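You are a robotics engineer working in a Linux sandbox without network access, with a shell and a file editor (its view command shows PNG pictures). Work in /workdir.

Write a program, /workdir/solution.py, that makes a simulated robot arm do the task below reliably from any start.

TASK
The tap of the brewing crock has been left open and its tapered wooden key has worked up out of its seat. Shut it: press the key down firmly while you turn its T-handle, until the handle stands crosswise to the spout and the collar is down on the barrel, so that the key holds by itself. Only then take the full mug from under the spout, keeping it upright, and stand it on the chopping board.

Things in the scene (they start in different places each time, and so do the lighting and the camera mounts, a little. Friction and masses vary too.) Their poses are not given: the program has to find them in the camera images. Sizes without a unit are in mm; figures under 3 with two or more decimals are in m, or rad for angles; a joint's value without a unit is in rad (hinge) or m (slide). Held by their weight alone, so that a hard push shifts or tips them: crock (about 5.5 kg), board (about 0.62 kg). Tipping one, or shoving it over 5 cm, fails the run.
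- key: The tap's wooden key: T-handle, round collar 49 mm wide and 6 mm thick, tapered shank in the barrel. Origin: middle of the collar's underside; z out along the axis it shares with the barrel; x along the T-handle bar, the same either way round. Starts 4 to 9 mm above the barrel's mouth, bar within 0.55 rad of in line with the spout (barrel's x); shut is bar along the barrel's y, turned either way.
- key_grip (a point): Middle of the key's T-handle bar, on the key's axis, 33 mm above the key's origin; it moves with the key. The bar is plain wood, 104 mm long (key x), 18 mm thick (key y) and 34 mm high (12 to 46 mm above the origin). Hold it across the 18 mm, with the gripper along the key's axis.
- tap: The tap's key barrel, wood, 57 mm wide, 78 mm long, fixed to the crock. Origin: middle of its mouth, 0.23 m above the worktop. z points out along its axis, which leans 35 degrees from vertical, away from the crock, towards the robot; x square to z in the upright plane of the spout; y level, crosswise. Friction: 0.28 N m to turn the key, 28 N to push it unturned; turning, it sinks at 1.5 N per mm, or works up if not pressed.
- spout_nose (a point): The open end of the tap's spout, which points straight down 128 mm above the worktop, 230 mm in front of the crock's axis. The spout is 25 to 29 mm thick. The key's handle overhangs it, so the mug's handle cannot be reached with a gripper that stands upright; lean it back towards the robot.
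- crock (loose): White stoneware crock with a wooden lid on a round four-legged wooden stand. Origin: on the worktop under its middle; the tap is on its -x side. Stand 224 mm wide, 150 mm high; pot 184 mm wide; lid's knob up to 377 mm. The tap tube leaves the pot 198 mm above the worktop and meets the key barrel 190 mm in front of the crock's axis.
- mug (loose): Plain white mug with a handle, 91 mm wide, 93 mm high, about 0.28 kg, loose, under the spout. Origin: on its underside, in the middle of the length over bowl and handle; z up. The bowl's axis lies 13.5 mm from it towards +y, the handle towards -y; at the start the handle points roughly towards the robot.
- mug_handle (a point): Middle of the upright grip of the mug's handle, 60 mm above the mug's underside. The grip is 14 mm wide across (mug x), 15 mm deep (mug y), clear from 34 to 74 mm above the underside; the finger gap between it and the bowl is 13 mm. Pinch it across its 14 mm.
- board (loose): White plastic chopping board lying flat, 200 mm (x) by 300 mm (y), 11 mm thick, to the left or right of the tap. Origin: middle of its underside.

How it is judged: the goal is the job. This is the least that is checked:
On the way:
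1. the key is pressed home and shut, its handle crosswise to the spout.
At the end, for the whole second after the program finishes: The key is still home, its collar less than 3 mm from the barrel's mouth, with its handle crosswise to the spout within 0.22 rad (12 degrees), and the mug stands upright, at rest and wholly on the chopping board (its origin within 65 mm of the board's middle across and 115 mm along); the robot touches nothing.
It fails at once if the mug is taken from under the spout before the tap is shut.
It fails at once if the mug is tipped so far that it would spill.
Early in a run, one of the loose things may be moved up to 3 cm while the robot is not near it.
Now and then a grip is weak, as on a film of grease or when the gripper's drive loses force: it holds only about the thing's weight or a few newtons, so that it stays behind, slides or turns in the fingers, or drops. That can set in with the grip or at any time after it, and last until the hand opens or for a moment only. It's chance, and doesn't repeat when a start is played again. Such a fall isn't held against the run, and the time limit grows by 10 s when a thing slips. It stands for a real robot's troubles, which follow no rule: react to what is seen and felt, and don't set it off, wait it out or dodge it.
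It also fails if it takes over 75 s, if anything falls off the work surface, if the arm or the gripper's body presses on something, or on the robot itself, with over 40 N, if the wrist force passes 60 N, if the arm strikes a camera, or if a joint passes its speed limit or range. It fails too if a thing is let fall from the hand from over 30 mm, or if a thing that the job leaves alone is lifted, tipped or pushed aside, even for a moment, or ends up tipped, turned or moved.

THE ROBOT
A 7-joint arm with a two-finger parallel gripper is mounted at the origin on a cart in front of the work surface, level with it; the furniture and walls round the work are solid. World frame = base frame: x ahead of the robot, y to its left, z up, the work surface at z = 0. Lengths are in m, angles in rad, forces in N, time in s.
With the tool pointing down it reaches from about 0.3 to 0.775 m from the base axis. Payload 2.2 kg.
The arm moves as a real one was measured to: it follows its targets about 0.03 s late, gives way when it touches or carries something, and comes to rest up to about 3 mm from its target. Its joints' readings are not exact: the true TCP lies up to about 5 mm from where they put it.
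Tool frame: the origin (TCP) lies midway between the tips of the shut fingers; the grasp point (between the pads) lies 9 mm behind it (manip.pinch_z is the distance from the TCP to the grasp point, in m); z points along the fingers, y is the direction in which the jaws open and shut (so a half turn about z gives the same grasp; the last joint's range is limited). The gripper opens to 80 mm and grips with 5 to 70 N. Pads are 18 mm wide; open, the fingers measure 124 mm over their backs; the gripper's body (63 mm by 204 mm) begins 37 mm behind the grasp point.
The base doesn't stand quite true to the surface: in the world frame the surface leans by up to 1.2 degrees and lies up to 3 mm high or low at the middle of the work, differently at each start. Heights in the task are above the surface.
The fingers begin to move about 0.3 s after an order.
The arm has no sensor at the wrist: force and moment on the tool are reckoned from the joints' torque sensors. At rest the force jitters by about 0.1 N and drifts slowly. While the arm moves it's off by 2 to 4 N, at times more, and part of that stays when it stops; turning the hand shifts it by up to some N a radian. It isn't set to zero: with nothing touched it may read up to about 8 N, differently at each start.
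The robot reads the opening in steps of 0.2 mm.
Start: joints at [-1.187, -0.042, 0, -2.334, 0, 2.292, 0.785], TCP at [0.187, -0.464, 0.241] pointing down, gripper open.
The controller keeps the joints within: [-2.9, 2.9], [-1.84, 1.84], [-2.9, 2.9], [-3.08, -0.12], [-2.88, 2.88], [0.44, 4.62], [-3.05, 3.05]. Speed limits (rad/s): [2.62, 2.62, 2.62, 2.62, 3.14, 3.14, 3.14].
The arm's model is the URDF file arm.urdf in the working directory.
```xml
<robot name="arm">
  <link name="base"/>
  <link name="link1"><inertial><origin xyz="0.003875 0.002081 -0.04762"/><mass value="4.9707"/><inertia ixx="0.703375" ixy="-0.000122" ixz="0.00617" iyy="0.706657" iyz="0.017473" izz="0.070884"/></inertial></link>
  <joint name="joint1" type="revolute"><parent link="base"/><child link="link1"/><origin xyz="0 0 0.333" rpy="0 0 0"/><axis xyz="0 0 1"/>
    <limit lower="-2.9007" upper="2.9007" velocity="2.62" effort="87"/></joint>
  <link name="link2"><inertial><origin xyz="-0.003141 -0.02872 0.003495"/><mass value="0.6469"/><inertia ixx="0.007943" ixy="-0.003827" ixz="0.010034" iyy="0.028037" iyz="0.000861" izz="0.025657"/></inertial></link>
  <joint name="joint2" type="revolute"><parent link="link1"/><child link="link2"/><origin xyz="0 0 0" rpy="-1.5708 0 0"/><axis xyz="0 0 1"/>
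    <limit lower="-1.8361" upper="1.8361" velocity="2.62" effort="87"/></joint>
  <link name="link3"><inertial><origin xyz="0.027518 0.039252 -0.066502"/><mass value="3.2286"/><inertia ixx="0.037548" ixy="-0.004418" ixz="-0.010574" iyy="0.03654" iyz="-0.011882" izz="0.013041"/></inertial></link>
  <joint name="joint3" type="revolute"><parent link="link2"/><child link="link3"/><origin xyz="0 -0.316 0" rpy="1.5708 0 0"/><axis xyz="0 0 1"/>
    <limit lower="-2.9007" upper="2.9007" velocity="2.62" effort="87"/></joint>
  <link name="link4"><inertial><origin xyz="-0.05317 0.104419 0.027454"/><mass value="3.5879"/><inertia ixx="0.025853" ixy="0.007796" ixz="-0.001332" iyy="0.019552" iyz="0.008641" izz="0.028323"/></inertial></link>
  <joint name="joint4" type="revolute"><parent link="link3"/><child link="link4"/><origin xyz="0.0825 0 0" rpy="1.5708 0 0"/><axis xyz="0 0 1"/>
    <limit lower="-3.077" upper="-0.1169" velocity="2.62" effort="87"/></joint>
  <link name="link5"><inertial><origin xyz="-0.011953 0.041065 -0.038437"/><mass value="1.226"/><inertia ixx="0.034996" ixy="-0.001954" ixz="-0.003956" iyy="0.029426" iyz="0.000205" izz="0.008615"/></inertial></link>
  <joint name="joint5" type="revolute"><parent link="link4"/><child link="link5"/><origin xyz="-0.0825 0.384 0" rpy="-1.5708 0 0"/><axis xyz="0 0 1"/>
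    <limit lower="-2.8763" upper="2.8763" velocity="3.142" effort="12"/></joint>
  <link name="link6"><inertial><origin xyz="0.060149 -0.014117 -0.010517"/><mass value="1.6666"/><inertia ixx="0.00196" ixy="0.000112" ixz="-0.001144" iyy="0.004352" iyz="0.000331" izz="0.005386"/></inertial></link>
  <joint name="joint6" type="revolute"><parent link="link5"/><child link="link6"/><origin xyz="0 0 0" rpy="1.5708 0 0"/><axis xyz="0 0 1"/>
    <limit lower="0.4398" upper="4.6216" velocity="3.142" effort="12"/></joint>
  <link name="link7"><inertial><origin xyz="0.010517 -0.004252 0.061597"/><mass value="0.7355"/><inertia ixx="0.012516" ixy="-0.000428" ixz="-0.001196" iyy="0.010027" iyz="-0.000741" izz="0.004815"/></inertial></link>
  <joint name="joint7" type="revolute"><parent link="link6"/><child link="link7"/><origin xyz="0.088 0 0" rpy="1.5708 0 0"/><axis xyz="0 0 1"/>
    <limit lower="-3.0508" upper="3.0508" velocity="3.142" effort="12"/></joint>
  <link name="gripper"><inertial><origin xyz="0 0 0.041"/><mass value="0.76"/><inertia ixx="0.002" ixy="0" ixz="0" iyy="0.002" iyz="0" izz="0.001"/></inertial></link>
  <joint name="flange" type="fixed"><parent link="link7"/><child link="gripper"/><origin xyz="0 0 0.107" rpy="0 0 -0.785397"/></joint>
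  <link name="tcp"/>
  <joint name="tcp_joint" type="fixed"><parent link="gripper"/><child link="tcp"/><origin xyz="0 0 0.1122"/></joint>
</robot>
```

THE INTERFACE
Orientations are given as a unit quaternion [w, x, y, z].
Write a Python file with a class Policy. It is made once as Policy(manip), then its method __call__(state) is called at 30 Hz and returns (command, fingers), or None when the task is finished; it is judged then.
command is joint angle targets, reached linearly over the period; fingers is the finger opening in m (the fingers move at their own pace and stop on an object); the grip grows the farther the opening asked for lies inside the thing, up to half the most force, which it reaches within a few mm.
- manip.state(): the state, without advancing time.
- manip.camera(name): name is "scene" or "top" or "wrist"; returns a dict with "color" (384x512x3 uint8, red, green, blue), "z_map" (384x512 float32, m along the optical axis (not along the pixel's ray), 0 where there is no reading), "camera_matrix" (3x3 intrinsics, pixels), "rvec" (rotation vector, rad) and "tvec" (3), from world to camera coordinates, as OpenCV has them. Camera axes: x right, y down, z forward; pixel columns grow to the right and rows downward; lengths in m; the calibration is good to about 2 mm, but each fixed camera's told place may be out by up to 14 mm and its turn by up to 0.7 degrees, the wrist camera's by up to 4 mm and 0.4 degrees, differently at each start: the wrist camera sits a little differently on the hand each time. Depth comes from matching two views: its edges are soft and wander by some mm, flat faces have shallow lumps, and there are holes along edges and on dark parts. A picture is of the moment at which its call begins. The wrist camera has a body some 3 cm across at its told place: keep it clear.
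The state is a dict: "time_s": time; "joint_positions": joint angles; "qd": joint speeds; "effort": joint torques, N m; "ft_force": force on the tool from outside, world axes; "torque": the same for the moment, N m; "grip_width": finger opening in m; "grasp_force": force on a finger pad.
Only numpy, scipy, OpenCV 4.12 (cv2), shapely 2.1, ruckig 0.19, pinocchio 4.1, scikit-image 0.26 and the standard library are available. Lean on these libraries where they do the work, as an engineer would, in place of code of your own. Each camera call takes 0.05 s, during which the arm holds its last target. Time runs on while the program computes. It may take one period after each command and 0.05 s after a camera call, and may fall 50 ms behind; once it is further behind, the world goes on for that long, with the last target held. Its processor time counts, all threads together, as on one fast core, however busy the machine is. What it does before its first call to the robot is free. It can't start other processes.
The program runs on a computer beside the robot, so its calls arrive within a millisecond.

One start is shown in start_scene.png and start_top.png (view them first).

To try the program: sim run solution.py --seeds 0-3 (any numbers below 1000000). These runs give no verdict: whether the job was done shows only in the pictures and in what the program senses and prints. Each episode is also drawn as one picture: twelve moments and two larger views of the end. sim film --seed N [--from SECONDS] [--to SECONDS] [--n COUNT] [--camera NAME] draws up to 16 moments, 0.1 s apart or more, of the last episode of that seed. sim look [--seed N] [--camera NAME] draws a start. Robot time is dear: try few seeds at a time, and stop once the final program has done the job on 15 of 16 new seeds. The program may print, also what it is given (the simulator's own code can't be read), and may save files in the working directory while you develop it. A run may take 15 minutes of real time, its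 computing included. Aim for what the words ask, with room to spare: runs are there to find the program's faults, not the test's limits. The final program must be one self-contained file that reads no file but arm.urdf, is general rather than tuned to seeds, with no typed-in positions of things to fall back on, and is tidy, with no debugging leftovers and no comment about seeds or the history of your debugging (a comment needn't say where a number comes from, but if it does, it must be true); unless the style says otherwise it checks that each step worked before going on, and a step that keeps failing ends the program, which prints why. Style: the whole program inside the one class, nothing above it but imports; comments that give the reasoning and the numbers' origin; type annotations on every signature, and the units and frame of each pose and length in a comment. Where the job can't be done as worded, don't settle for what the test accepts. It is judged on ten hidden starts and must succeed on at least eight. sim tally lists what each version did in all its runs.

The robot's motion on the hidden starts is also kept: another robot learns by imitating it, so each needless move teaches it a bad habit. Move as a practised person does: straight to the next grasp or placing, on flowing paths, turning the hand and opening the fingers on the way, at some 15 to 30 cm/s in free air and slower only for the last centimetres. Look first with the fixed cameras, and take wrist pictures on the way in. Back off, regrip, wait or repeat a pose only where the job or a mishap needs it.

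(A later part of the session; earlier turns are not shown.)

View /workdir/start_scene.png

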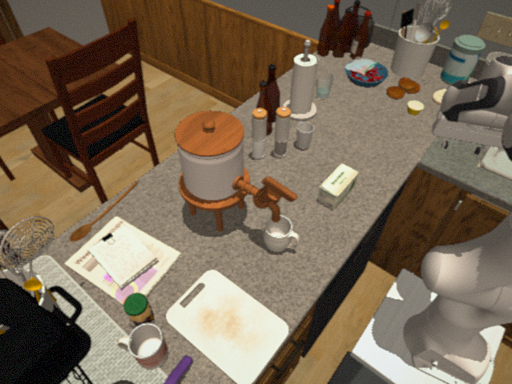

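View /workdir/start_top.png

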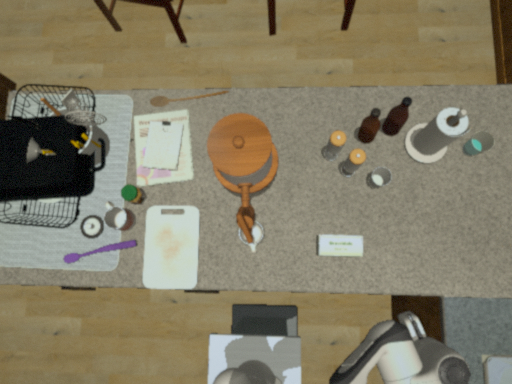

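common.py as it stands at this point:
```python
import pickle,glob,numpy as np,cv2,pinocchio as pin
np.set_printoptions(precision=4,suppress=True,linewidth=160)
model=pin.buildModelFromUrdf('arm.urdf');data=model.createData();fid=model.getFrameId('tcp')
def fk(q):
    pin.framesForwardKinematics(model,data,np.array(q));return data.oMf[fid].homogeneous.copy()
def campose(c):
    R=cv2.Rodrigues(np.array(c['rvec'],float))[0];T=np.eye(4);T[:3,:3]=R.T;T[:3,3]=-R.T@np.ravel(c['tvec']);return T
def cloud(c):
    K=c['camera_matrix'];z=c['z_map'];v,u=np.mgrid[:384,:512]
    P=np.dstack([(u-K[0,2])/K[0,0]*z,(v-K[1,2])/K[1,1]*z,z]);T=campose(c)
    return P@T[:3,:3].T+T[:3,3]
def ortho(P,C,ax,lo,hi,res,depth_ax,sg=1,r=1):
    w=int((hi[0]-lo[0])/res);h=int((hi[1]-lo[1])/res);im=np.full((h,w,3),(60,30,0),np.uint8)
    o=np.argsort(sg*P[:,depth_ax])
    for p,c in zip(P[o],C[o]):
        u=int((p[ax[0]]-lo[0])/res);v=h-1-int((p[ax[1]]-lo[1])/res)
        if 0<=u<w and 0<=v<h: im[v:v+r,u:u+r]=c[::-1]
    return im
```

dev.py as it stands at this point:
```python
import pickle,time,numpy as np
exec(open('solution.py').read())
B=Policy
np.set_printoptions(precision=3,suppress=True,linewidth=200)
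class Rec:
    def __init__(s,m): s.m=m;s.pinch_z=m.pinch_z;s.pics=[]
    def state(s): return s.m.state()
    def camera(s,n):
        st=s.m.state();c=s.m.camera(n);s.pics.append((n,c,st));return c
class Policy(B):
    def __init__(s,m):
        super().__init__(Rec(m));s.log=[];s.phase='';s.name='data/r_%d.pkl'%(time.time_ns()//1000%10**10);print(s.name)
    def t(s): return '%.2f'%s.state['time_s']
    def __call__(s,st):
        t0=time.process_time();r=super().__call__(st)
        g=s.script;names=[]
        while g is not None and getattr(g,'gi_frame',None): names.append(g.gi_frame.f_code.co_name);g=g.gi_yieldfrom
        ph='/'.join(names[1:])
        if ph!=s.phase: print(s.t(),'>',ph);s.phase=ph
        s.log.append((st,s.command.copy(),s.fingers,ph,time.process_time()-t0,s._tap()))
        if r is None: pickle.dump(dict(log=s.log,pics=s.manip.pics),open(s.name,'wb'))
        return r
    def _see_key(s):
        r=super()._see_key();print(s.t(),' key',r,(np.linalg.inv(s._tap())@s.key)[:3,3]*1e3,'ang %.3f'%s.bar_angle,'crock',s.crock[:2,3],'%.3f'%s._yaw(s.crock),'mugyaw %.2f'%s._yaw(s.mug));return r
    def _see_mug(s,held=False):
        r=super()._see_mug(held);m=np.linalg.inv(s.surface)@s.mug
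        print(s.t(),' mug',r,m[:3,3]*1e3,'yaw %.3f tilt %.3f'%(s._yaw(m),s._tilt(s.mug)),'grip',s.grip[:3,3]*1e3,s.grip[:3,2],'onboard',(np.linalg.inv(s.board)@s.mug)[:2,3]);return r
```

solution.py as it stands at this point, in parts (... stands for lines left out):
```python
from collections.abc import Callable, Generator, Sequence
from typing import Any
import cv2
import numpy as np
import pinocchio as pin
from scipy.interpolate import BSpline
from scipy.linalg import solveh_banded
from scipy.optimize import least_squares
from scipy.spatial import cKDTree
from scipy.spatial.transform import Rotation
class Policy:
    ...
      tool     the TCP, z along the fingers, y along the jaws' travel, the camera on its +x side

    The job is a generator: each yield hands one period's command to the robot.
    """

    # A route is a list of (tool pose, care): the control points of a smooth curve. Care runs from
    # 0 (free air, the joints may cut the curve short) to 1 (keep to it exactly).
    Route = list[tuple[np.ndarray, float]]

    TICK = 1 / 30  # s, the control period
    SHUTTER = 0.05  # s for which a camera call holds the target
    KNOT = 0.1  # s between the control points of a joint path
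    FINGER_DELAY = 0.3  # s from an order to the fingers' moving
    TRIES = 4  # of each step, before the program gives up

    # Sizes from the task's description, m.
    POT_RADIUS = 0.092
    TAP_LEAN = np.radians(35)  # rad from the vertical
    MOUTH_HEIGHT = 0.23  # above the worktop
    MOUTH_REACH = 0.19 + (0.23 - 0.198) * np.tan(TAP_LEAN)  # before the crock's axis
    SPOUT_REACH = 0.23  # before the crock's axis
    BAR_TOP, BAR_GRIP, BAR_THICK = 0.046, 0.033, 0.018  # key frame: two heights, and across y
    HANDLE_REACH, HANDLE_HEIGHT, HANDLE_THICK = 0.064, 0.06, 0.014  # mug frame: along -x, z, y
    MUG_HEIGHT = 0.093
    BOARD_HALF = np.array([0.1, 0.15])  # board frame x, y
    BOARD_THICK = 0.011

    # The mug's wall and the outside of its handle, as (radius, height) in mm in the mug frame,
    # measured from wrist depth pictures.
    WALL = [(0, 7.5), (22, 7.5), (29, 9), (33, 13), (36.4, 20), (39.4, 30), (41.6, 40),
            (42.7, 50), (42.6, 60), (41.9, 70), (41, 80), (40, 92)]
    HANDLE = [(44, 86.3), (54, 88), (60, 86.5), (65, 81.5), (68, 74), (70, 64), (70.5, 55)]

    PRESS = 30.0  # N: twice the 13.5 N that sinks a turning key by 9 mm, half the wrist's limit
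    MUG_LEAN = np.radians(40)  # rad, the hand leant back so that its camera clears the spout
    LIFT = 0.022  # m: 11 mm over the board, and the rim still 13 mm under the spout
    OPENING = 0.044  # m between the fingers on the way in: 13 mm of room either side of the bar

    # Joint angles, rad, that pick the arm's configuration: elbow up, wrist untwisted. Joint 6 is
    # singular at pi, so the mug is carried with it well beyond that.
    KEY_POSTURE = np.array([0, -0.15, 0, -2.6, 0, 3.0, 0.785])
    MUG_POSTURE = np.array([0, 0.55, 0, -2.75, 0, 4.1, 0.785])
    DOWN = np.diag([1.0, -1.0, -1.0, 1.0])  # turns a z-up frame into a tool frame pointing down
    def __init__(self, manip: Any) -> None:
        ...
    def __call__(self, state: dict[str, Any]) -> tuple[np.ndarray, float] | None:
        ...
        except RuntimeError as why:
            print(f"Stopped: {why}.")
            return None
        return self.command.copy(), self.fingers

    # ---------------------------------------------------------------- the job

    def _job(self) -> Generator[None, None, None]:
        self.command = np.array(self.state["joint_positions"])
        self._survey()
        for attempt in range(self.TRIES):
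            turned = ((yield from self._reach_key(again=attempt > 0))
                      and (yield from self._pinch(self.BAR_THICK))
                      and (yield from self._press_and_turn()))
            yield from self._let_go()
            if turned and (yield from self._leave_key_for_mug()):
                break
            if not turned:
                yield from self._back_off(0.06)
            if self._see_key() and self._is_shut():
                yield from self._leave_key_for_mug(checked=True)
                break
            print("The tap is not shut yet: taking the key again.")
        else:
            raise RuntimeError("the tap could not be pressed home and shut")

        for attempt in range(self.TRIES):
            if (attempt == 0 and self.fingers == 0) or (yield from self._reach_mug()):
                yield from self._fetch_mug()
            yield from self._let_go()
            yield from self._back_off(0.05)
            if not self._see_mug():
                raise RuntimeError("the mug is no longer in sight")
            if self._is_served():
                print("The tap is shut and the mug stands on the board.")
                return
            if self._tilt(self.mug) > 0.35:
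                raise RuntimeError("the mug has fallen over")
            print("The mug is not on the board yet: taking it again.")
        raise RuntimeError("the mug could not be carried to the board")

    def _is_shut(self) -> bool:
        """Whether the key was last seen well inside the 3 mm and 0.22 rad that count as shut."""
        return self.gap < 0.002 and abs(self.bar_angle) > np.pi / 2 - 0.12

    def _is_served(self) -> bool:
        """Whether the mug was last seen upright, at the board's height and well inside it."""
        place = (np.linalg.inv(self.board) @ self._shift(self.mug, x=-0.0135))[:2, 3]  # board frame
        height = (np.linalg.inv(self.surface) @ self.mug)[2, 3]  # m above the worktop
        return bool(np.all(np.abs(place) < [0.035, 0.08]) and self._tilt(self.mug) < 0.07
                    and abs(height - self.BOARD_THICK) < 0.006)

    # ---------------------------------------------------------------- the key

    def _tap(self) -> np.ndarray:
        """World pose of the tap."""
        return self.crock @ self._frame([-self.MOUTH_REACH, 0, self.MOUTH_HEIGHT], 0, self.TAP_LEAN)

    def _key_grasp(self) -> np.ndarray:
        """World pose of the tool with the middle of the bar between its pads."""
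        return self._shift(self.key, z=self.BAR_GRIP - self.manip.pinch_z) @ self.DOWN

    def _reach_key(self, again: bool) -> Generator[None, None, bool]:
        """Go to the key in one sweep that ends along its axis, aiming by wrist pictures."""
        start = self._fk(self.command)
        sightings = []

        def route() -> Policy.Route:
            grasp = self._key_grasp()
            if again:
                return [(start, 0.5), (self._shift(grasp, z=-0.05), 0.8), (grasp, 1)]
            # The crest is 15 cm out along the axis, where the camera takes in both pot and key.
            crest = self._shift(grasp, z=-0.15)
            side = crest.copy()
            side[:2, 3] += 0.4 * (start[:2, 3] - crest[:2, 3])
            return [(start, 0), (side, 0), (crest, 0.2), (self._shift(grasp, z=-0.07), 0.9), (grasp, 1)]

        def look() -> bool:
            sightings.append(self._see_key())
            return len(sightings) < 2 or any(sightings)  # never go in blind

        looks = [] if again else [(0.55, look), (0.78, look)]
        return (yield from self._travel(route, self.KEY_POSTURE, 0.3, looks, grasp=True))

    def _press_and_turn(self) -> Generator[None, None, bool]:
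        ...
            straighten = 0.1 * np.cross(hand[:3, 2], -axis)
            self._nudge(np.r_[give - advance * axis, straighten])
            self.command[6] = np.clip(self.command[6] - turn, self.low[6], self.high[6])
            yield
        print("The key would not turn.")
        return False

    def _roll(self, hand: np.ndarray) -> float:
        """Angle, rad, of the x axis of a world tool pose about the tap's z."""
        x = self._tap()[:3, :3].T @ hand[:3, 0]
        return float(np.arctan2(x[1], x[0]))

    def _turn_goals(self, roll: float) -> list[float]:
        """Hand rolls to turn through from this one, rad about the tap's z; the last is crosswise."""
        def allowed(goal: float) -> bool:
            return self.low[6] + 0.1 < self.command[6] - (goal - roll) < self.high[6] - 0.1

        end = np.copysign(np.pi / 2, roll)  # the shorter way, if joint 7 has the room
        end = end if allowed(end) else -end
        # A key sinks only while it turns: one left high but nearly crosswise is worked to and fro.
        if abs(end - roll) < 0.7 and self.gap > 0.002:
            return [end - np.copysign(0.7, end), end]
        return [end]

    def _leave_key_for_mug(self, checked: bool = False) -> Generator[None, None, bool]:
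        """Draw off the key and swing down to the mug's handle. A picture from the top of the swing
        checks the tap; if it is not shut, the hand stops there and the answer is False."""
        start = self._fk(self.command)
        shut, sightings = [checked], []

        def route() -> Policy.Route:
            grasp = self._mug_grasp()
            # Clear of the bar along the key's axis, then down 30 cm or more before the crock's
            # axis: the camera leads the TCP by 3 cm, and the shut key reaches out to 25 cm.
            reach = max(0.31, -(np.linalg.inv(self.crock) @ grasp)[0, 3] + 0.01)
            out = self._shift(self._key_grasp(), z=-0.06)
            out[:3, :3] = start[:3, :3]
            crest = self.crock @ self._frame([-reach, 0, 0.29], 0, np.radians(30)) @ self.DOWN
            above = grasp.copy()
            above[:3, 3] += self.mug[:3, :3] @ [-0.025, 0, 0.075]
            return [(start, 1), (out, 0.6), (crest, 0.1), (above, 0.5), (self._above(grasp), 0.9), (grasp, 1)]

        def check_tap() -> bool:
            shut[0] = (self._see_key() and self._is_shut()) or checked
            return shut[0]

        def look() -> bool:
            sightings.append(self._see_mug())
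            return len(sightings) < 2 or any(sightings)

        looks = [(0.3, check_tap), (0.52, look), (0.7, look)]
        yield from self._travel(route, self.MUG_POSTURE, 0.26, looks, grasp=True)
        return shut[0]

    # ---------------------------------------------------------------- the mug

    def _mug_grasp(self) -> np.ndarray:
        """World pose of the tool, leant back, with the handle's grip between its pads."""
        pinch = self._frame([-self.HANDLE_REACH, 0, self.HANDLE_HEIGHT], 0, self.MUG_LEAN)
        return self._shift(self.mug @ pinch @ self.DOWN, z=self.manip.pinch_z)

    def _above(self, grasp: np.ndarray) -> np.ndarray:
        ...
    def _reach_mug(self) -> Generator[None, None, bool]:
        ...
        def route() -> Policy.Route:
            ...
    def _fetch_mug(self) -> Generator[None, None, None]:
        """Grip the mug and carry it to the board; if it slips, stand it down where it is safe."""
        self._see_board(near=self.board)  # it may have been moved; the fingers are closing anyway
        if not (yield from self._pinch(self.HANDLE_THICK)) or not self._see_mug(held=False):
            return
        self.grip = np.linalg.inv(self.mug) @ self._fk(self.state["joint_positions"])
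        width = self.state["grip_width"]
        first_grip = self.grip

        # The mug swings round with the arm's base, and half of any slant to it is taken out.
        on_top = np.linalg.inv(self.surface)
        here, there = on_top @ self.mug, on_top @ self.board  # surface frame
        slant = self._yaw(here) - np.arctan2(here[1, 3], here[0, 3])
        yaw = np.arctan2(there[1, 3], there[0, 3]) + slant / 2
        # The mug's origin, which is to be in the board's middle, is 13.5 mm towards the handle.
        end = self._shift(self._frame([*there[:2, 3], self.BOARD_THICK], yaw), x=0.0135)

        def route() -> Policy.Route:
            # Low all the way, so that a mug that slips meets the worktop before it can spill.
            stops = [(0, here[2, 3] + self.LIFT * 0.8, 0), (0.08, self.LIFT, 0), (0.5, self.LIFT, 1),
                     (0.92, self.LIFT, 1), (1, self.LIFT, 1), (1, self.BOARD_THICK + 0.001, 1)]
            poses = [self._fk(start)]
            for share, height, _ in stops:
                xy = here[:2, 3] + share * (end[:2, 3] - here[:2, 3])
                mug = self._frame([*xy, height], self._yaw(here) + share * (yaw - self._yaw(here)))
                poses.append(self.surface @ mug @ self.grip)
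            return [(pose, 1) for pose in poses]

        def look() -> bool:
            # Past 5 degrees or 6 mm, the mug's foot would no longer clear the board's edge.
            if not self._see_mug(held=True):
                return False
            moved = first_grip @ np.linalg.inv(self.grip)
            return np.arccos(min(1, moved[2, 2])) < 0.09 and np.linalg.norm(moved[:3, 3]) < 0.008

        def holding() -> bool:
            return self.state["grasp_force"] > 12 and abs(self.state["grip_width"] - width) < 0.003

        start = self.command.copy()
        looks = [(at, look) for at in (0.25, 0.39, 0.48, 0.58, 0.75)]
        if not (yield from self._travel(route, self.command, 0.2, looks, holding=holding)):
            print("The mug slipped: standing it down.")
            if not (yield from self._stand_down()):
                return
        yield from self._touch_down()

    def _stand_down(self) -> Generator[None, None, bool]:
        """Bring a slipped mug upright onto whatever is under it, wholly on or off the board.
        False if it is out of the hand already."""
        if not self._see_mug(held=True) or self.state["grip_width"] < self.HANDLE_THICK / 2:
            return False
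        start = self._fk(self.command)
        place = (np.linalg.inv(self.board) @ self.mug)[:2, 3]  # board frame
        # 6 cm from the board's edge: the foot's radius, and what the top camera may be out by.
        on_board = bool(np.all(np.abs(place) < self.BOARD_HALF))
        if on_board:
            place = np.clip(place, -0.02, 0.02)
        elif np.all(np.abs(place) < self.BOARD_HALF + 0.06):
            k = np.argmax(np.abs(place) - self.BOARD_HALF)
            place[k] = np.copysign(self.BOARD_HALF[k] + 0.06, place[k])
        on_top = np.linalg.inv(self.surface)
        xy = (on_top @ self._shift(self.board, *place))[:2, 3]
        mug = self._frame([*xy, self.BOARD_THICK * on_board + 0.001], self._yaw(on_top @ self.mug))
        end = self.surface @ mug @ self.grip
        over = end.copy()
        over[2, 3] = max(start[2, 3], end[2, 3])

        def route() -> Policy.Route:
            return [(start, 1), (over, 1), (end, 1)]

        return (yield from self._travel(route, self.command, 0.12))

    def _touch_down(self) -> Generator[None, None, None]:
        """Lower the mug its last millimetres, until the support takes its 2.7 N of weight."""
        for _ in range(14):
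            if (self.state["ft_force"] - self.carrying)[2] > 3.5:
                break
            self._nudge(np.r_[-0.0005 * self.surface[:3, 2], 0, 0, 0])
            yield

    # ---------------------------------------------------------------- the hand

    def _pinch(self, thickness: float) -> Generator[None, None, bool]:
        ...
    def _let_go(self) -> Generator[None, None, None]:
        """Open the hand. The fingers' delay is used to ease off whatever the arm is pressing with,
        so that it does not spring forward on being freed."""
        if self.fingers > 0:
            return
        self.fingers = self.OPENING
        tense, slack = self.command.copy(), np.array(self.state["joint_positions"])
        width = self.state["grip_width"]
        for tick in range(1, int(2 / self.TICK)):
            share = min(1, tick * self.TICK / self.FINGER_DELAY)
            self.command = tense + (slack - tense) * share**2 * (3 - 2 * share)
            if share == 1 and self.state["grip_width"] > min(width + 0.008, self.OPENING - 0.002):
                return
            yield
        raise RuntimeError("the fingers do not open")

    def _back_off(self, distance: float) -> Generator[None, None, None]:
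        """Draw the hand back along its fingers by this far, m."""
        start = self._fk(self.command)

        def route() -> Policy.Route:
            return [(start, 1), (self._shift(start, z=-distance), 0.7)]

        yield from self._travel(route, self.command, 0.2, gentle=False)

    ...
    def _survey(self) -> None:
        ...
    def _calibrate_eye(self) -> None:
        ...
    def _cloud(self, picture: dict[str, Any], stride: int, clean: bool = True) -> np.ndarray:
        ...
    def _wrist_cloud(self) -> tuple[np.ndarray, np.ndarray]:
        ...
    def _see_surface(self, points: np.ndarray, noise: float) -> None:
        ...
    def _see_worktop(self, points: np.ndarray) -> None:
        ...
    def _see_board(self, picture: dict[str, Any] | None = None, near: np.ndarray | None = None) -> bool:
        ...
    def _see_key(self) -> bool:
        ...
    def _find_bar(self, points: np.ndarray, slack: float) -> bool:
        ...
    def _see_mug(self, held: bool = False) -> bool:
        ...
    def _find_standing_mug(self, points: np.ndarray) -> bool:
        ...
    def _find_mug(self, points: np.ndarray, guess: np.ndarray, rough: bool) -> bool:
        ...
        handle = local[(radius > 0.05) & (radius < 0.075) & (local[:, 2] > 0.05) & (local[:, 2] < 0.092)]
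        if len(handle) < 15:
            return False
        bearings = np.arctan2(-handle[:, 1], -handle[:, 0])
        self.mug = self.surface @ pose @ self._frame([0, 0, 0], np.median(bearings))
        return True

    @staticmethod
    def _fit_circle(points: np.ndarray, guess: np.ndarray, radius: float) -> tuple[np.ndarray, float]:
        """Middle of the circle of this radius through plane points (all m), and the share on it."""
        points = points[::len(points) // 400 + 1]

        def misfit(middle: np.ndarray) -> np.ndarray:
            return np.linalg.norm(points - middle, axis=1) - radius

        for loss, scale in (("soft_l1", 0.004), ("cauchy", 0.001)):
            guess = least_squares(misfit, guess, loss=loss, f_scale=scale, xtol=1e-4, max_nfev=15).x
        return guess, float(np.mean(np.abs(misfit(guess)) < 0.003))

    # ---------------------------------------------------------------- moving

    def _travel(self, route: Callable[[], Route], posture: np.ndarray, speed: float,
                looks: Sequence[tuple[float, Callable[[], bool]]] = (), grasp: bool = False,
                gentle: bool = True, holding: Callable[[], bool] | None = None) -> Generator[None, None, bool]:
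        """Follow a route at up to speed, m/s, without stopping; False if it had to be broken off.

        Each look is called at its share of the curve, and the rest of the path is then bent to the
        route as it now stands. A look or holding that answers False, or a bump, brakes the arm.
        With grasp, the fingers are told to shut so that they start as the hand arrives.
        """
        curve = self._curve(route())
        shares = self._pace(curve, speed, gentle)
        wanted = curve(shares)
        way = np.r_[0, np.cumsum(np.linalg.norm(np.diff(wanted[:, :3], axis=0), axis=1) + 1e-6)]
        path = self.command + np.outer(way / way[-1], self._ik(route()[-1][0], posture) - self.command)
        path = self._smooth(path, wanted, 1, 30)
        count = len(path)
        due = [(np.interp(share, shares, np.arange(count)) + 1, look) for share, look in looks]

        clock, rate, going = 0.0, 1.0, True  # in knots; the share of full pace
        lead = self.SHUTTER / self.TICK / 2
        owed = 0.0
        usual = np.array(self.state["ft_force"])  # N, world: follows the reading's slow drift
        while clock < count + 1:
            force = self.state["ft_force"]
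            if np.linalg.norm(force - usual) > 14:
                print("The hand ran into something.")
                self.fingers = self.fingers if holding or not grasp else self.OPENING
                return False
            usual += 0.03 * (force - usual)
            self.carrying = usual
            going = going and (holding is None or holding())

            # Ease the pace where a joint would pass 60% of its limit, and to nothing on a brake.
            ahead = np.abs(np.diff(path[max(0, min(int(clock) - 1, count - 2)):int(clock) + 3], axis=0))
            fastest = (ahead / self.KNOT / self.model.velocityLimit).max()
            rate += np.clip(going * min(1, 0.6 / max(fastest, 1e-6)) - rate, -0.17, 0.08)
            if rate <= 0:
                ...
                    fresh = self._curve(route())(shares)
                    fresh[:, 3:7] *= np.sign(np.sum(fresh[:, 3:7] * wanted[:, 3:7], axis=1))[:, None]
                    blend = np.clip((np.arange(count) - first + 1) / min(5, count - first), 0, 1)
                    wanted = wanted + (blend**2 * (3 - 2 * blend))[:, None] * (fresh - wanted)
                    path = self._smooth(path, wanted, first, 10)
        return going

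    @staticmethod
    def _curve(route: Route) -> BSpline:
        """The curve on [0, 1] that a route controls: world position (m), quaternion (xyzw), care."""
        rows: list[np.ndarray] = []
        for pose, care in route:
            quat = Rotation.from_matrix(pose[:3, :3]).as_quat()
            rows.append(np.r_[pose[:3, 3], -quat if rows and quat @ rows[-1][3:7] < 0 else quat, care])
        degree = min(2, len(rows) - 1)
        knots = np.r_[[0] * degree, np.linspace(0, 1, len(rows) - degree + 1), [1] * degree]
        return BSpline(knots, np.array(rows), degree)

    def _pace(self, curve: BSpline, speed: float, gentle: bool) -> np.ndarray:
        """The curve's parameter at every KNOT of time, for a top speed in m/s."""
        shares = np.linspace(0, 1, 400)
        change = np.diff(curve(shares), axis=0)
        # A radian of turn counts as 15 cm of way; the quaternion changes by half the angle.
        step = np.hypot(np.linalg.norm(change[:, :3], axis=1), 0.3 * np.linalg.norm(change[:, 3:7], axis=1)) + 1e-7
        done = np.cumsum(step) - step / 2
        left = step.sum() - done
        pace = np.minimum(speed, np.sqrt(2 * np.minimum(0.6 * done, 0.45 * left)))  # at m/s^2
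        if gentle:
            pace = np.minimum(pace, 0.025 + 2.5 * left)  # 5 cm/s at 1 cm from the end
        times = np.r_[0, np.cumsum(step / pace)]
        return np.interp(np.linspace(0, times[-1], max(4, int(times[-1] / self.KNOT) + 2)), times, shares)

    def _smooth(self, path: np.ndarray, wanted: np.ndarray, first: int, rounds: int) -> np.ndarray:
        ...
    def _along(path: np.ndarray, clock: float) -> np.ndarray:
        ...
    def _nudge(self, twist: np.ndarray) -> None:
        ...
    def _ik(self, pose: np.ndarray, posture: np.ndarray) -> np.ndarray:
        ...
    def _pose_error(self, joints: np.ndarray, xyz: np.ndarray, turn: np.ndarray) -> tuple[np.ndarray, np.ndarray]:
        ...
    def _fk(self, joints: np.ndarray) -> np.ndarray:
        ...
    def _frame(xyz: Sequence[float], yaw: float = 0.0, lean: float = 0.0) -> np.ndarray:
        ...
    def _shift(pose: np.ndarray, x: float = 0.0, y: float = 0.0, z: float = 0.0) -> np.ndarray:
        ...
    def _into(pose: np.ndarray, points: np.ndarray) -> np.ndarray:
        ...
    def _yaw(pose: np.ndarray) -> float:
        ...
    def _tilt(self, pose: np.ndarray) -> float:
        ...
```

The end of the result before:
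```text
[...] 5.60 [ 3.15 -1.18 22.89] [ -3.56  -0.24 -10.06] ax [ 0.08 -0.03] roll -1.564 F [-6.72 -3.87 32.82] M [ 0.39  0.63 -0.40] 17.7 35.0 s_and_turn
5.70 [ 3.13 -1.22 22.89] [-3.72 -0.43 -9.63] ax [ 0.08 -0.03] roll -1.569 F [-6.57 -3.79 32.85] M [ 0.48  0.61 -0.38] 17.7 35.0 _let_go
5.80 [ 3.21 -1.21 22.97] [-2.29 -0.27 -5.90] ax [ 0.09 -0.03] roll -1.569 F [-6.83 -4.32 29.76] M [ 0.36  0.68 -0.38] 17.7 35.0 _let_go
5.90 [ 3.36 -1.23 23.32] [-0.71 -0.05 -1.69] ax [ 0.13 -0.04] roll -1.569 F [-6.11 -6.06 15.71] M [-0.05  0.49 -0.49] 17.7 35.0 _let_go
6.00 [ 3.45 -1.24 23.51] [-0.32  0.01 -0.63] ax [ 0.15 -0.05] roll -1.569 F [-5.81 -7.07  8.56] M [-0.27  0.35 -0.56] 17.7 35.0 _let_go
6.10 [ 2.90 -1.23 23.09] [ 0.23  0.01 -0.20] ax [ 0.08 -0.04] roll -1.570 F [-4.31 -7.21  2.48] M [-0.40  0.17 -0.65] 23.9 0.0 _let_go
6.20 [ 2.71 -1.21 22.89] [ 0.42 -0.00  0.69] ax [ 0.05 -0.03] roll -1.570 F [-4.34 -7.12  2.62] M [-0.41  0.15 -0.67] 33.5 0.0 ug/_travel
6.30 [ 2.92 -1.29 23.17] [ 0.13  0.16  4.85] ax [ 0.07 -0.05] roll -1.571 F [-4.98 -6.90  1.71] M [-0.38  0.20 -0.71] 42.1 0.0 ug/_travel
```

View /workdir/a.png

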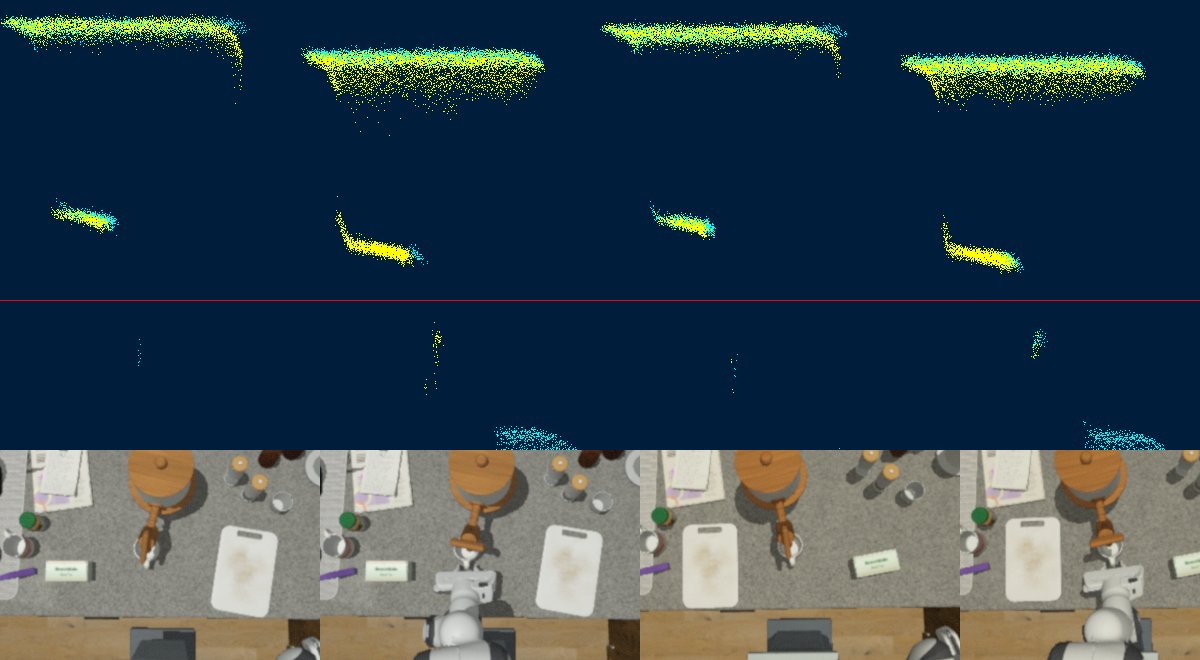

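```bash
cd /workdir; cat > ed.py <<'E'
def load(): return open('solution.py').read()
def between(s,a,b,new):
    i=s.index(a);j=s.index(b,i);return s[:i]+new+s[j:]
def rep(s,a,b):
    assert s.count(a)==1,(s.count(a),a);return s.replace(a,b)
def save(s): open('solution.py','w').write(s)
E
cat > e1.py <<'E'
from ed import *
s=load()
s=between(s,"    PRESS = 30.0","    MUG_LEAN",'''    PRESS = 32.0  # N: over twice the 13.5 N that sinks a turning key 9 mm, about half the wrist's limit
    STIFFNESS = 3000.0  # N/m: the arm's measured give at the tool
''')
s=between(s,"    def _job(","    def _is_shut",'''    def _job(self) -> Generator[None, None, None]:
        self.command = np.array(self.state["joint_positions"])
        self._survey()
        at_handle = yield from self._shut_tap()
        yield from self._serve_mug(at_handle)
        print("The tap is shut and the mug stands on the board.")

    def _shut_tap(self) -> Generator[None, None, bool]:
        """Work the key until it is seen to be shut. The check is made on the way to the mug, so the
        answer is whether the hand has got to the mug's handle."""
        for attempt in range(self.TRIES):
            turned = ((yield from self._reach_key(again=attempt > 0))
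                      and (yield from self._pinch(self.BAR_THICK))
                      and (yield from self._press_and_turn()))
            yield from self._let_go()
            if turned:
                at_handle = yield from self._leave_key_for_mug()
                if self._is_shut():
                    return at_handle
            else:
                yield from self._back_off(0.06)
            yield from self._look_for(self._see_key, "key")
            if self._is_shut():
                return (yield from self._leave_key_for_mug())
            print("The tap is not shut yet: taking the key again.")
        raise RuntimeError("the tap could not be pressed home and shut")

    def _serve_mug(self, at_handle: bool) -> Generator[None, None, None]:
        """Carry the mug until, with the hand drawn off it, it is seen standing on the board."""
        for attempt in range(self.TRIES):
            if attempt > 0:
                print("The mug is not on the board yet: taking it again.")
                at_handle = yield from self._reach_mug()
            if at_handle:
                yield from self._fetch_mug()
            yield from self._let_go()
            yield from self._back_off(0.05)
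            yield from self._look_for(self._see_mug, "mug")
            if self._is_served():
                return
            if self._tilt(self.mug) > 0.35:
                raise RuntimeError("the mug has fallen over")
        raise RuntimeError("the mug could not be carried to the board")

    def _look_for(self, see: Callable[[], bool], name: str) -> Generator[None, None, None]:
        """Measure a thing with the wrist camera, if need be from a little farther off."""
        if not see():
            yield from self._back_off(0.04)
            if not see():
                raise RuntimeError(f"the {name} is not in sight")

''')
s=rep(s,"self.gap < 0.002 and abs","self.gap < 0.004 and abs")
s=between(s,"        start = self._fk(self.command)\n        sightings = []","        def route",'''        start = self._fk(self.command)

''')
s=between(s,"        def look() -> bool:\n            sightings.append(self._see_key())","    def _roll(",'''        looks = [] if again else self._aiming(self._see_key, self._key_grasp, -0.125, -0.07)
        return (yield from self._travel(route, self.KEY_POSTURE, 0.3, looks, grasp=True))

    def _press_and_turn(self) -> Generator[None, None, bool]:
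        """Turn the key crosswise under a steady push; False if the grip gave way.

        Joint 7 does the turning, since the hand is on the key's axis. The force reading drifts by
        up to 10 N over a quarter turn, so the push is gauged by the arm's give instead: the target
        is kept PRESS / STIFFNESS ahead of the hand along the axis, and level with it across, so
        that the hand follows the key and does not shove the crock sideways.
        """
        zero = np.array(self.state["ft_force"])  # N, world: the reading with nothing pressed
        width = self.state["grip_width"]
        axis = self._tap()[:3, 2]
        start = self._fk(self.state["joint_positions"])
        roll, speed, rested, pressed = self._roll(start), 0.0, 0, False  # rad, rad/s, periods
        goals = self._turn_goals(roll)

        for tick in range(int(6 / self.TICK)):
            hand = self._fk(self.state["joint_positions"])
            force = self.state["ft_force"] - zero
            sunk = (start[:3, 3] - hand[:3, 3]) @ axis  # m

            # Going deeper than the gap allows means that the pads slide down the bar; jaws prised
            # apart, or a slack pinch, that the key is left behind.
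            if (sunk > max(self.gap, 0) + 0.006 or self.state["grip_width"] > width + 0.003
                    or self.state["grasp_force"] < 12 or np.linalg.norm(force) > 50):
                print("The grip on the key gave way.")
                return False

            # The key works up if it is turned unpressed, so the turn waits until the push is felt.
            pressed = pressed or force @ axis > 0.6 * self.PRESS
            left = goals[0] - roll
            wanted = np.sign(left) * min(1.2, np.sqrt(2 * 3.0 * abs(left))) * pressed
            speed += np.clip(wanted - speed, -5 * self.TICK, 5 * self.TICK)
            turn = np.clip(speed * self.TICK, -abs(left), abs(left))
            roll += turn
            if abs(left) < 1e-3 and len(goals) > 1:
                goals.pop(0)
                speed = 0.0
            rested = rested + 1 if abs(goals[0] - roll) < 1e-3 else 0
            if rested > 2:
                return True

            # Across, the first millimetre is the arm's own resting error and is let be.
            lead = self._fk(self.command)[:3, 3] - hand[:3, 3]  # m, world
            across = lead - (lead @ axis) * axis
            across *= max(0, 1 - 0.001 / max(np.linalg.norm(across), 1e-6))
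            advance = min(0.5 * (self.PRESS / self.STIFFNESS + lead @ axis), 0.0006 * (tick + 1), 0.002)
            self._nudge(np.r_[-advance * axis - 0.2 * across, 0.1 * np.cross(hand[:3, 2], -axis)])
            self.command[6] = np.clip(self.command[6] - turn, self.low[6], self.high[6])
            yield
        print("The key would not turn.")
        return False

''')
s=rep(s,"and self.gap > 0.002:","and self.gap > 0.004:")
s=between(s,"    def _leave_key_for_mug","        def route",'''    def _leave_key_for_mug(self) -> Generator[None, None, bool]:
        """Draw off the key and swing down to the mug's handle; True on getting there. A picture from
        the top of the swing checks the tap, and the hand stops there unless it is shut."""
        start = self._fk(self.command)

''')
s=rep(s,'''            out = self._shift(self._key_grasp(), z=-0.06)
            out[:3, :3] = start[:3, :3]
''','''            out = self._shift(start, z=-clear)
''')
s=rep(s,'''the hand stops there unless it is shut."""
        start = self._fk(self.command)
''','''the hand stops there unless it is shut."""
        start = self._fk(self.command)
        clear = max(0.005, 0.05 + self._into(self._key_grasp(), start[:3, 3])[2])  # m still to draw off
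''')
s=between(s,"        def check_tap","    # ---------------------------------------------------------------- the mug",'''        def check_tap() -> bool:
            return self._see_key() and self._is_shut()

        looks = [] if self._is_shut() else [(0.075, check_tap)]
        looks += self._aiming(self._see_mug, self._mug_grasp, -0.13, -0.065)
        return (yield from self._travel(route, self.MUG_POSTURE, 0.26, looks, grasp=True))

''')
s=rep(s,'''        pinch = self._frame([-self.HANDLE_REACH, 0, self.HANDLE_HEIGHT], 0, self.MUG_LEAN)
''','''        # Each further degree of lean draws the camera 2 mm back from the spout, which is needed if
        # the handle is nearer to the crock's axis than its usual 29 cm.
        handle = self._into(self.crock, self._shift(self.mug, x=-self.HANDLE_REACH)[:3, 3])
        lean = self.MUG_LEAN + np.radians(np.clip((0.282 - np.hypot(*handle[:2])) / 0.002, 0, 10))
        pinch = self._frame([-self.HANDLE_REACH, 0, self.HANDLE_HEIGHT], 0, lean)
''')
s=between(s,"        if not (yield from self._pinch(self.HANDLE_THICK))","    def _stand_down",'''        if not (yield from self._pinch(self.HANDLE_THICK)) or not self._see_mug():
            return
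        self.grip = first_grip = np.linalg.inv(self.mug) @ self._fk(self.state["joint_positions"])
        width = self.state["grip_width"]
        start = self._fk(self.command)
        carrying = np.zeros(3)  # N, world: the force reading with the mug hanging in the hand

        # The mug swings round with the arm's base, and half of any slant to it is taken out.
        on_top = np.linalg.inv(self.surface)
        here, there = on_top @ self.mug, on_top @ self.board  # surface frame
        slant = self._yaw(here) - np.arctan2(here[1, 3], here[0, 3])
        swing = np.arctan2(there[1, 3], there[0, 3]) + slant / 2 - self._yaw(here)
        # The mug's origin, which is to be in the board's middle, is 13.5 mm towards the handle.
        way = self._shift(self._frame(there[:3, 3], self._yaw(here) + swing), x=0.0135)[:2, 3] - here[:2, 3]
        length = np.linalg.norm(way)

        def route() -> Policy.Route:
            # Low all the way, so that a mug that slips meets the worktop before it can spill. The
            # end is 1 mm into the board, which the arm's give turns into 3 N at most.
            corner = min(0.4, 0.035 / length)
            poses = [start]
            for share, height in ((0, self.LIFT), (corner, self.LIFT), (0.5, self.LIFT), (1 - corner, self.LIFT),
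                                  (1, self.LIFT), (1, self.BOARD_THICK - 0.001)):
                mug = self._frame([*(here[:2, 3] + share * way), height], self._yaw(here) + share * swing)
                poses.append(self.surface @ mug @ self.grip)
            return [(pose, 1) for pose in poses]

        def look() -> bool:
            # A small slip is made up for by the hand; past 5 degrees or 6 mm the grip is not trusted.
            carrying[:] = self.state["ft_force"]
            if not self._see_mug(held=True):
                return False
            moved = first_grip @ np.linalg.inv(self.grip)  # the mug now, in its frame as first held
            slid = np.linalg.norm(self._shift(moved, z=self.HANDLE_HEIGHT)[:3, 3] - [0, 0, self.HANDLE_HEIGHT])
            return moved[2, 2] > np.cos(0.09) and slid < 0.006

        def holding() -> bool:
            return self.state["grasp_force"] > 12 and abs(self.state["grip_width"] - width) < 0.003

        # A greasy grip cannot be felt, so the mug is watched: as it comes up, then every 6 cm or so,
        # once just as its foot crosses the board's edge, against which a dragging mug would shove.
        looks = [(0.012, look)] + [(-left, look) for left in (0.25, 0.19, 0.13, 0.055) if left < length - 0.02]
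        if (yield from self._travel(route, self.command, 0.2, looks, holding=holding)):
            yield from self._touch_down(carrying)
        else:
            print("The mug slipped: standing it down.")
            yield from self._stand_down()

''')
s=rep(s,'''    def _stand_down(self) -> Generator[None, None, bool]:
        """Bring a slipped mug upright onto whatever is under it, wholly on or off the board.
        False if it is out of the hand already."""''','''    def _stand_down(self) -> Generator[None, None, None]:
        """Stand a slipped mug upright, wholly on or off the board, unless it is out of the hand."""''')
s=rep(s,'''HANDLE_THICK / 2:
            return False''','''HANDLE_THICK / 2:
            return''')
s=rep(s,"place = np.clip(place, -0.02, 0.02)","place = np.clip(place, [-0.02, -0.06], [0.02, 0.06])")
s=rep(s,"self.BOARD_THICK * on_board + 0.001]","self.BOARD_THICK * on_board]")
s=between(s,"        return (yield from self._travel(route, self.command, 0.12))","            self._nudge(np.r_[-0.0005",'''        yield from self._travel(route, self.command, 0.12)

    def _touch_down(self, carrying: np.ndarray) -> Generator[None, None, None]:
        """Lower the mug until the board takes its 2.7 N off the reading carrying (N, world)."""
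        for _ in range(12):
            if (self.state["ft_force"] - carrying)[2] > 2.5:
                break
''')
s=rep(s,'''            if share == 1 and self.state["grip_width"] > min(width + 0.008, self.OPENING - 0.002):''','''            if share == 1 and self.state["grip_width"] > min(width + 0.002, self.OPENING - 0.002):''')
s=rep(s,'''    def _back_off(''','''    @staticmethod
    def _aiming(see: Callable[[], bool], grasp: Callable[[], np.ndarray], early: float, late: float) -> list[Look]:
        """Two looks on the way to a grasp (a world tool pose), at these marks, m. The hand goes in
        only if the thing was seen, and the late look left no more to correct than there is time for."""
        seen = False

        def early_look() -> bool:
            nonlocal seen
            seen = see()
            return True

        def late_look() -> bool:
            before = grasp()[:3, 3]
            return (see() or seen) and bool(np.linalg.norm(grasp()[:3, 3] - before) < 0.015)

        return [(early, early_look), (late, late_look)]

    def _back_off(''')
s=rep(s,'''    Route = list[tuple[np.ndarray, float]]
''','''    Route = list[tuple[np.ndarray, float]]
    # A look is (mark, function). The mark is the way from the route's start, m, or if negative from
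    # its end; the function takes a picture there and answers whether to go on.
    Look = tuple[float, Callable[[], bool]]
''')
s=rep(s,"looks: Sequence[tuple[float, Callable[[], bool]]] = ()","looks: Sequence[Look] = ()")
s=rep(s,'''        Each look is called at its share of the curve, and the rest of the path is then bent to the
        route as it now stands.''','''        After each look the rest of the path is bent to the route as it then
        stands.''')
s=rep(s,"[(np.interp(share, shares, np.arange(count)) + 1, look) for share, look in looks]","[(np.interp(mark + way[-1] * (mark < 0), way, np.arange(count)) + 1, look) for mark, look in looks]")
s=between(s,"            if np.linalg.norm(force - usual) > 14","            going = going and (holding",'''            if np.linalg.norm(force - usual) > 12 and clock > 1:
                print("The hand ran into something.")
                self.command = np.array(self.state["joint_positions"])
                return False
            usual += 0.1 * (force - usual)
''')
s=between(s,"        change = np.diff(curve(shares), axis=0)","        times = np.r_",'''        # A radian of turn counts as 15 cm of way; a quaternion changes by half the angle.
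        change = np.diff(curve(shares)[:, :7], axis=0) * [1, 1, 1, 0.3, 0.3, 0.3, 0.3]
        step = np.linalg.norm(change, axis=1) + 1e-7
        done = np.cumsum(step) - step / 2
        left = step.sum() - done
        bend = np.linalg.norm(np.gradient(change / step[:, None], axis=0), axis=1) / step  # 1/m
        # Squared speeds: at most 0.8 m/s^2 round bends, 0.6 speeding up and 0.5 slowing down.
        limit = np.minimum(np.minimum(speed**2, 0.8 / (bend + 1e-6)), np.minimum(1.2 * done, left))
        if gentle:
            limit = np.minimum(limit, (0.025 + 2.5 * left)**2)  # 5 cm/s at 1 cm from the end
        limit = np.minimum.accumulate(limit - 1.2 * done) + 1.2 * done
        pace = np.sqrt(np.minimum.accumulate((limit - left)[::-1])[::-1] + left + 1e-6)
''')
save(s)
E
python e1.py; python - <<'E'
s=open('/workdir/dev.py').read()
s=s.replace("    def _see_key(s):\n","""    def _wrist_cloud(s):
        r=super()._wrist_cloud();s.lastP=r[0];return r
    def tube(s):
        L=s._into(s.crock,s.lastP);t=L[(abs(L[:,1])<.004)&(L[:,0]<-.12)&(L[:,0]>-.155)&(L[:,2]<.225)&(L[:,2]>.19)];return '%.1f'%(1e3*np.median(t[:,2])) if len(t) else '-'
    def _see_key(s):
""").replace("'mugyaw %.2f'%s._yaw(s.mug))","'mugyaw %.2f'%s._yaw(s.mug),'tube',s.tube())")
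s=s.replace("print(s.t(),' mug',r,m","(not held or not r or s._tilt(s.mug)>.03) and print(s.t(),' mug',r,m")
open('/workdir/dev.py','w').write(s)
E
cat > kin.py <<'E'
# kinematic dry run with perfect perception: joint ranges, speeds, clearances
from common import *
from solution import Policy
import sys,itertools
class M: pinch_z=.0088
class P(Policy):
    def _survey(s): pass
    def _see_key(s):
        s.mug=s.mugtrue if s.turned or s.early else s._shift(s.crock,x=-.23)
        if s.turned: s.gap=0;s.bar_angle=s.end;s.key=s._tap()@s._frame([0,0,0],s.end)
        return True
    def _see_mug(s,held=False):
        if s.phase=='carry' or held: s.phase='carry'
        if not hasattr(s,'gripped'): s.mug=s.mugtrue
        return True
    def _see_board(s,**k): return True
    def _pinch(s,t):
        yield
        return True
    def _press_and_turn(s):
        r=s._roll(s._fk(s.command));s.end=s._turn_goals(r)[-1];s.command[6]-=s.end-r;s.turned=True;s.phase='leave';s.turn=s.end-r
        s.keynow=s._tap()@s._frame([0,0,0],s.end)
        yield
        return True
    def _is_served(s): return True
    def _touch_down(s,c):
        s.endpose=s._fk(s.command)@np.linalg.inv(s.grip);s.phase='done'
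        yield
def box(lo,hi,n=5): return np.stack(np.meshgrid(*[np.linspace(a,b,n) for a,b in zip(lo,hi)]),-1).reshape(-1,3)
body=box([-.0315,-.102,-.112],[.0315,.102,-.046],9);fing=np.vstack([box([-.01,s*.022,-.046],[.01,s*.04,0]) for s in(1,-1)]);cam=np.array([[.07,.0128,-.092]])
def sd(p,W):
    K=p._into(p.keynow,W);bar=np.linalg.norm(np.maximum(abs(K-[0,0,.029])-[.052,.009,.017],0),axis=1)
    T=p._into(p._tap(),W);brl=np.hypot(np.maximum(np.hypot(T[:,0],T[:,1])-.0285,0),np.maximum(abs(T[:,2]+.033)-.045,0))
    C=p._into(p.crock,W);sp=np.hypot(np.maximum(np.hypot(C[:,0]+.23,C[:,1])-.015,0),np.maximum(abs(C[:,2]-.16)-.032,0))
    return np.min([bar,brl,sp])
rng=np.random.default_rng(int(sys.argv[1]));N=int(sys.argv[2]);out=[]
for i in range(N):
    p=P(M());cx,cy,yaw=rng.uniform(.70,.79),rng.uniform(-.07,.07),rng.uniform(-.27,.27);b=rng.uniform(-.55,.55);my=rng.uniform(-.55,.55);side=rng.choice([-1,1])
    p.crock=p._frame([cx,cy,0],yaw);p.gap=.007;p.bar_angle=b;p.keynow=p.key=p._tap()@p._frame([0,0,.007],b);p.turned=False;p.phase='reach';p.early=rng.random()<.3
    p.mugtrue=p.crock@p._frame([-.23+rng.uniform(-.01,.01)+(rng.random()<.1)*.025,rng.uniform(-.01,.01),0],my);p.mug=p._shift(p.crock,x=-.23);p.board=p._frame([rng.uniform(.43,.49),side*rng.uniform(.27,.34),0],1.57)
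    q=np.array([-1.187,-.042,0,-2.334,0,2.292,.785]);Q=[];ph=[];cl=[];t=0;err=None;tilt=0
    while True:
        r=p(dict(time_s=t,joint_positions=q,ft_force=np.zeros(3),grip_width=p.fingers if p.fingers else .014,grasp_force=35));t+=1/30
        if r is None:break
        q=r[0];T=fk(q);Q.append(q);ph.append(p.phase)
        W=lambda X:X@T[:3,:3].T+T[:3,3]
        cl.append([sd(p,W(body)),sd(p,W(fing)),sd(p,W(cam))-.02,data.oMi[5].translation[2],np.hypot(*data.oMi[5].translation[:2])])
        if p.phase=='leave' and p.fingers==0: G=p._mug_grasp();err=(np.linalg.norm(G[:3,3]-T[:3,3])*1e3,np.degrees(np.linalg.norm(pin.log3(G[:3,:3].T@T[:3,:3])))) if np.linalg.norm(G[:3,3]-T[:3,3])<.05 and (err is None or np.linalg.norm(G[:3,3]-T[:3,3])*1e3<err[0]) else err
        if p.phase=='carry': tilt=max(tilt,p._tilt(T@np.linalg.inv(p.grip)))
    Q=np.array(Q);ph=np.array(ph);D=abs(np.diff(Q,axis=0));D=D[D.max(1)<.8];cl=np.array(cl)
    V=np.array([np.convolve(D[:,j],np.ones(5)/5,'same') for j in range(7)]).T*30/model.velocityLimit
    lim=np.minimum(Q-model.lowerPositionLimit,model.upperPositionLimit-Q).min(0)
    row=[t,V.max(),lim.min(),*(cl.min(0)*1e3),*err,np.degrees(tilt),abs(p.turn),D.sum()];out.append(row)
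    if N<20 or row[1]>.85 or row[8]>2 or row[9]>2 or row[10]>1.5 or row[5]<10 or row[4]<8:print(np.array([cx,cy,yaw,b,my,side]).round(2),np.array(row).round(2),lim.argmin()+1)
out=np.array(out);print('t vmax lim body fing cam wz wr perr oerr tilt turn travel');print(out.min(0).round(2));print(np.median(out,0).round(2));print(out.max(0).round(2))
E
OMP_NUM_THREADS=1 python kin.py 0 200 | grep -v "The tap is shut"
```

```text
[ 0.71 -0.04  0.04 -0.12  0.54  1.  ] [ 10.5    0.65   0.11   0.    12.19   9.6  165.1  187.39   0.01   0.01   0.09   1.45  16.24] 4
[ 0.7  -0.02  0.27 -0.26  0.36  1.  ] [ 10.43   0.78   0.15   0.    12.27   4.45 165.96 227.23   0.01   0.01   0.07   1.31  17.39] 4
[ 0.73  0.01  0.26 -0.08  0.38  1.  ] [ 10.53   0.78   0.21   0.    12.25   8.58 167.35 235.57   0.01   0.01   0.08   1.49  17.46] 4
[ 0.73 -0.07  0.23 -0.2   0.38  1.  ] [ 10.73   0.75   0.22   0.    12.13   6.19 168.35 261.08   0.01   0.01   0.07   1.37  17.84] 4
[0.72 0.05 0.21 0.3  0.42 1.  ] [ 10.5    0.77   0.12   0.    12.21  -0.43 165.78 193.89   0.01   0.01   0.08   1.28  18.22] 4
t vmax lim body fing cam wz wr perr oerr tilt turn travel
[  9.5    0.5    0.07   0.    12.05  -0.43 127.87 149.05   0.01   0.01   0.05   1.02  12.01]
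[ 10.28   0.69   0.13  24.2   12.13  27.45 165.1  199.6    0.01   0.01   0.07   1.32  15.07]
[ 11.07   0.78   0.31  24.22  12.27  41.22 170.58 277.29   0.01   0.01   0.11   2.1   19.75]
```

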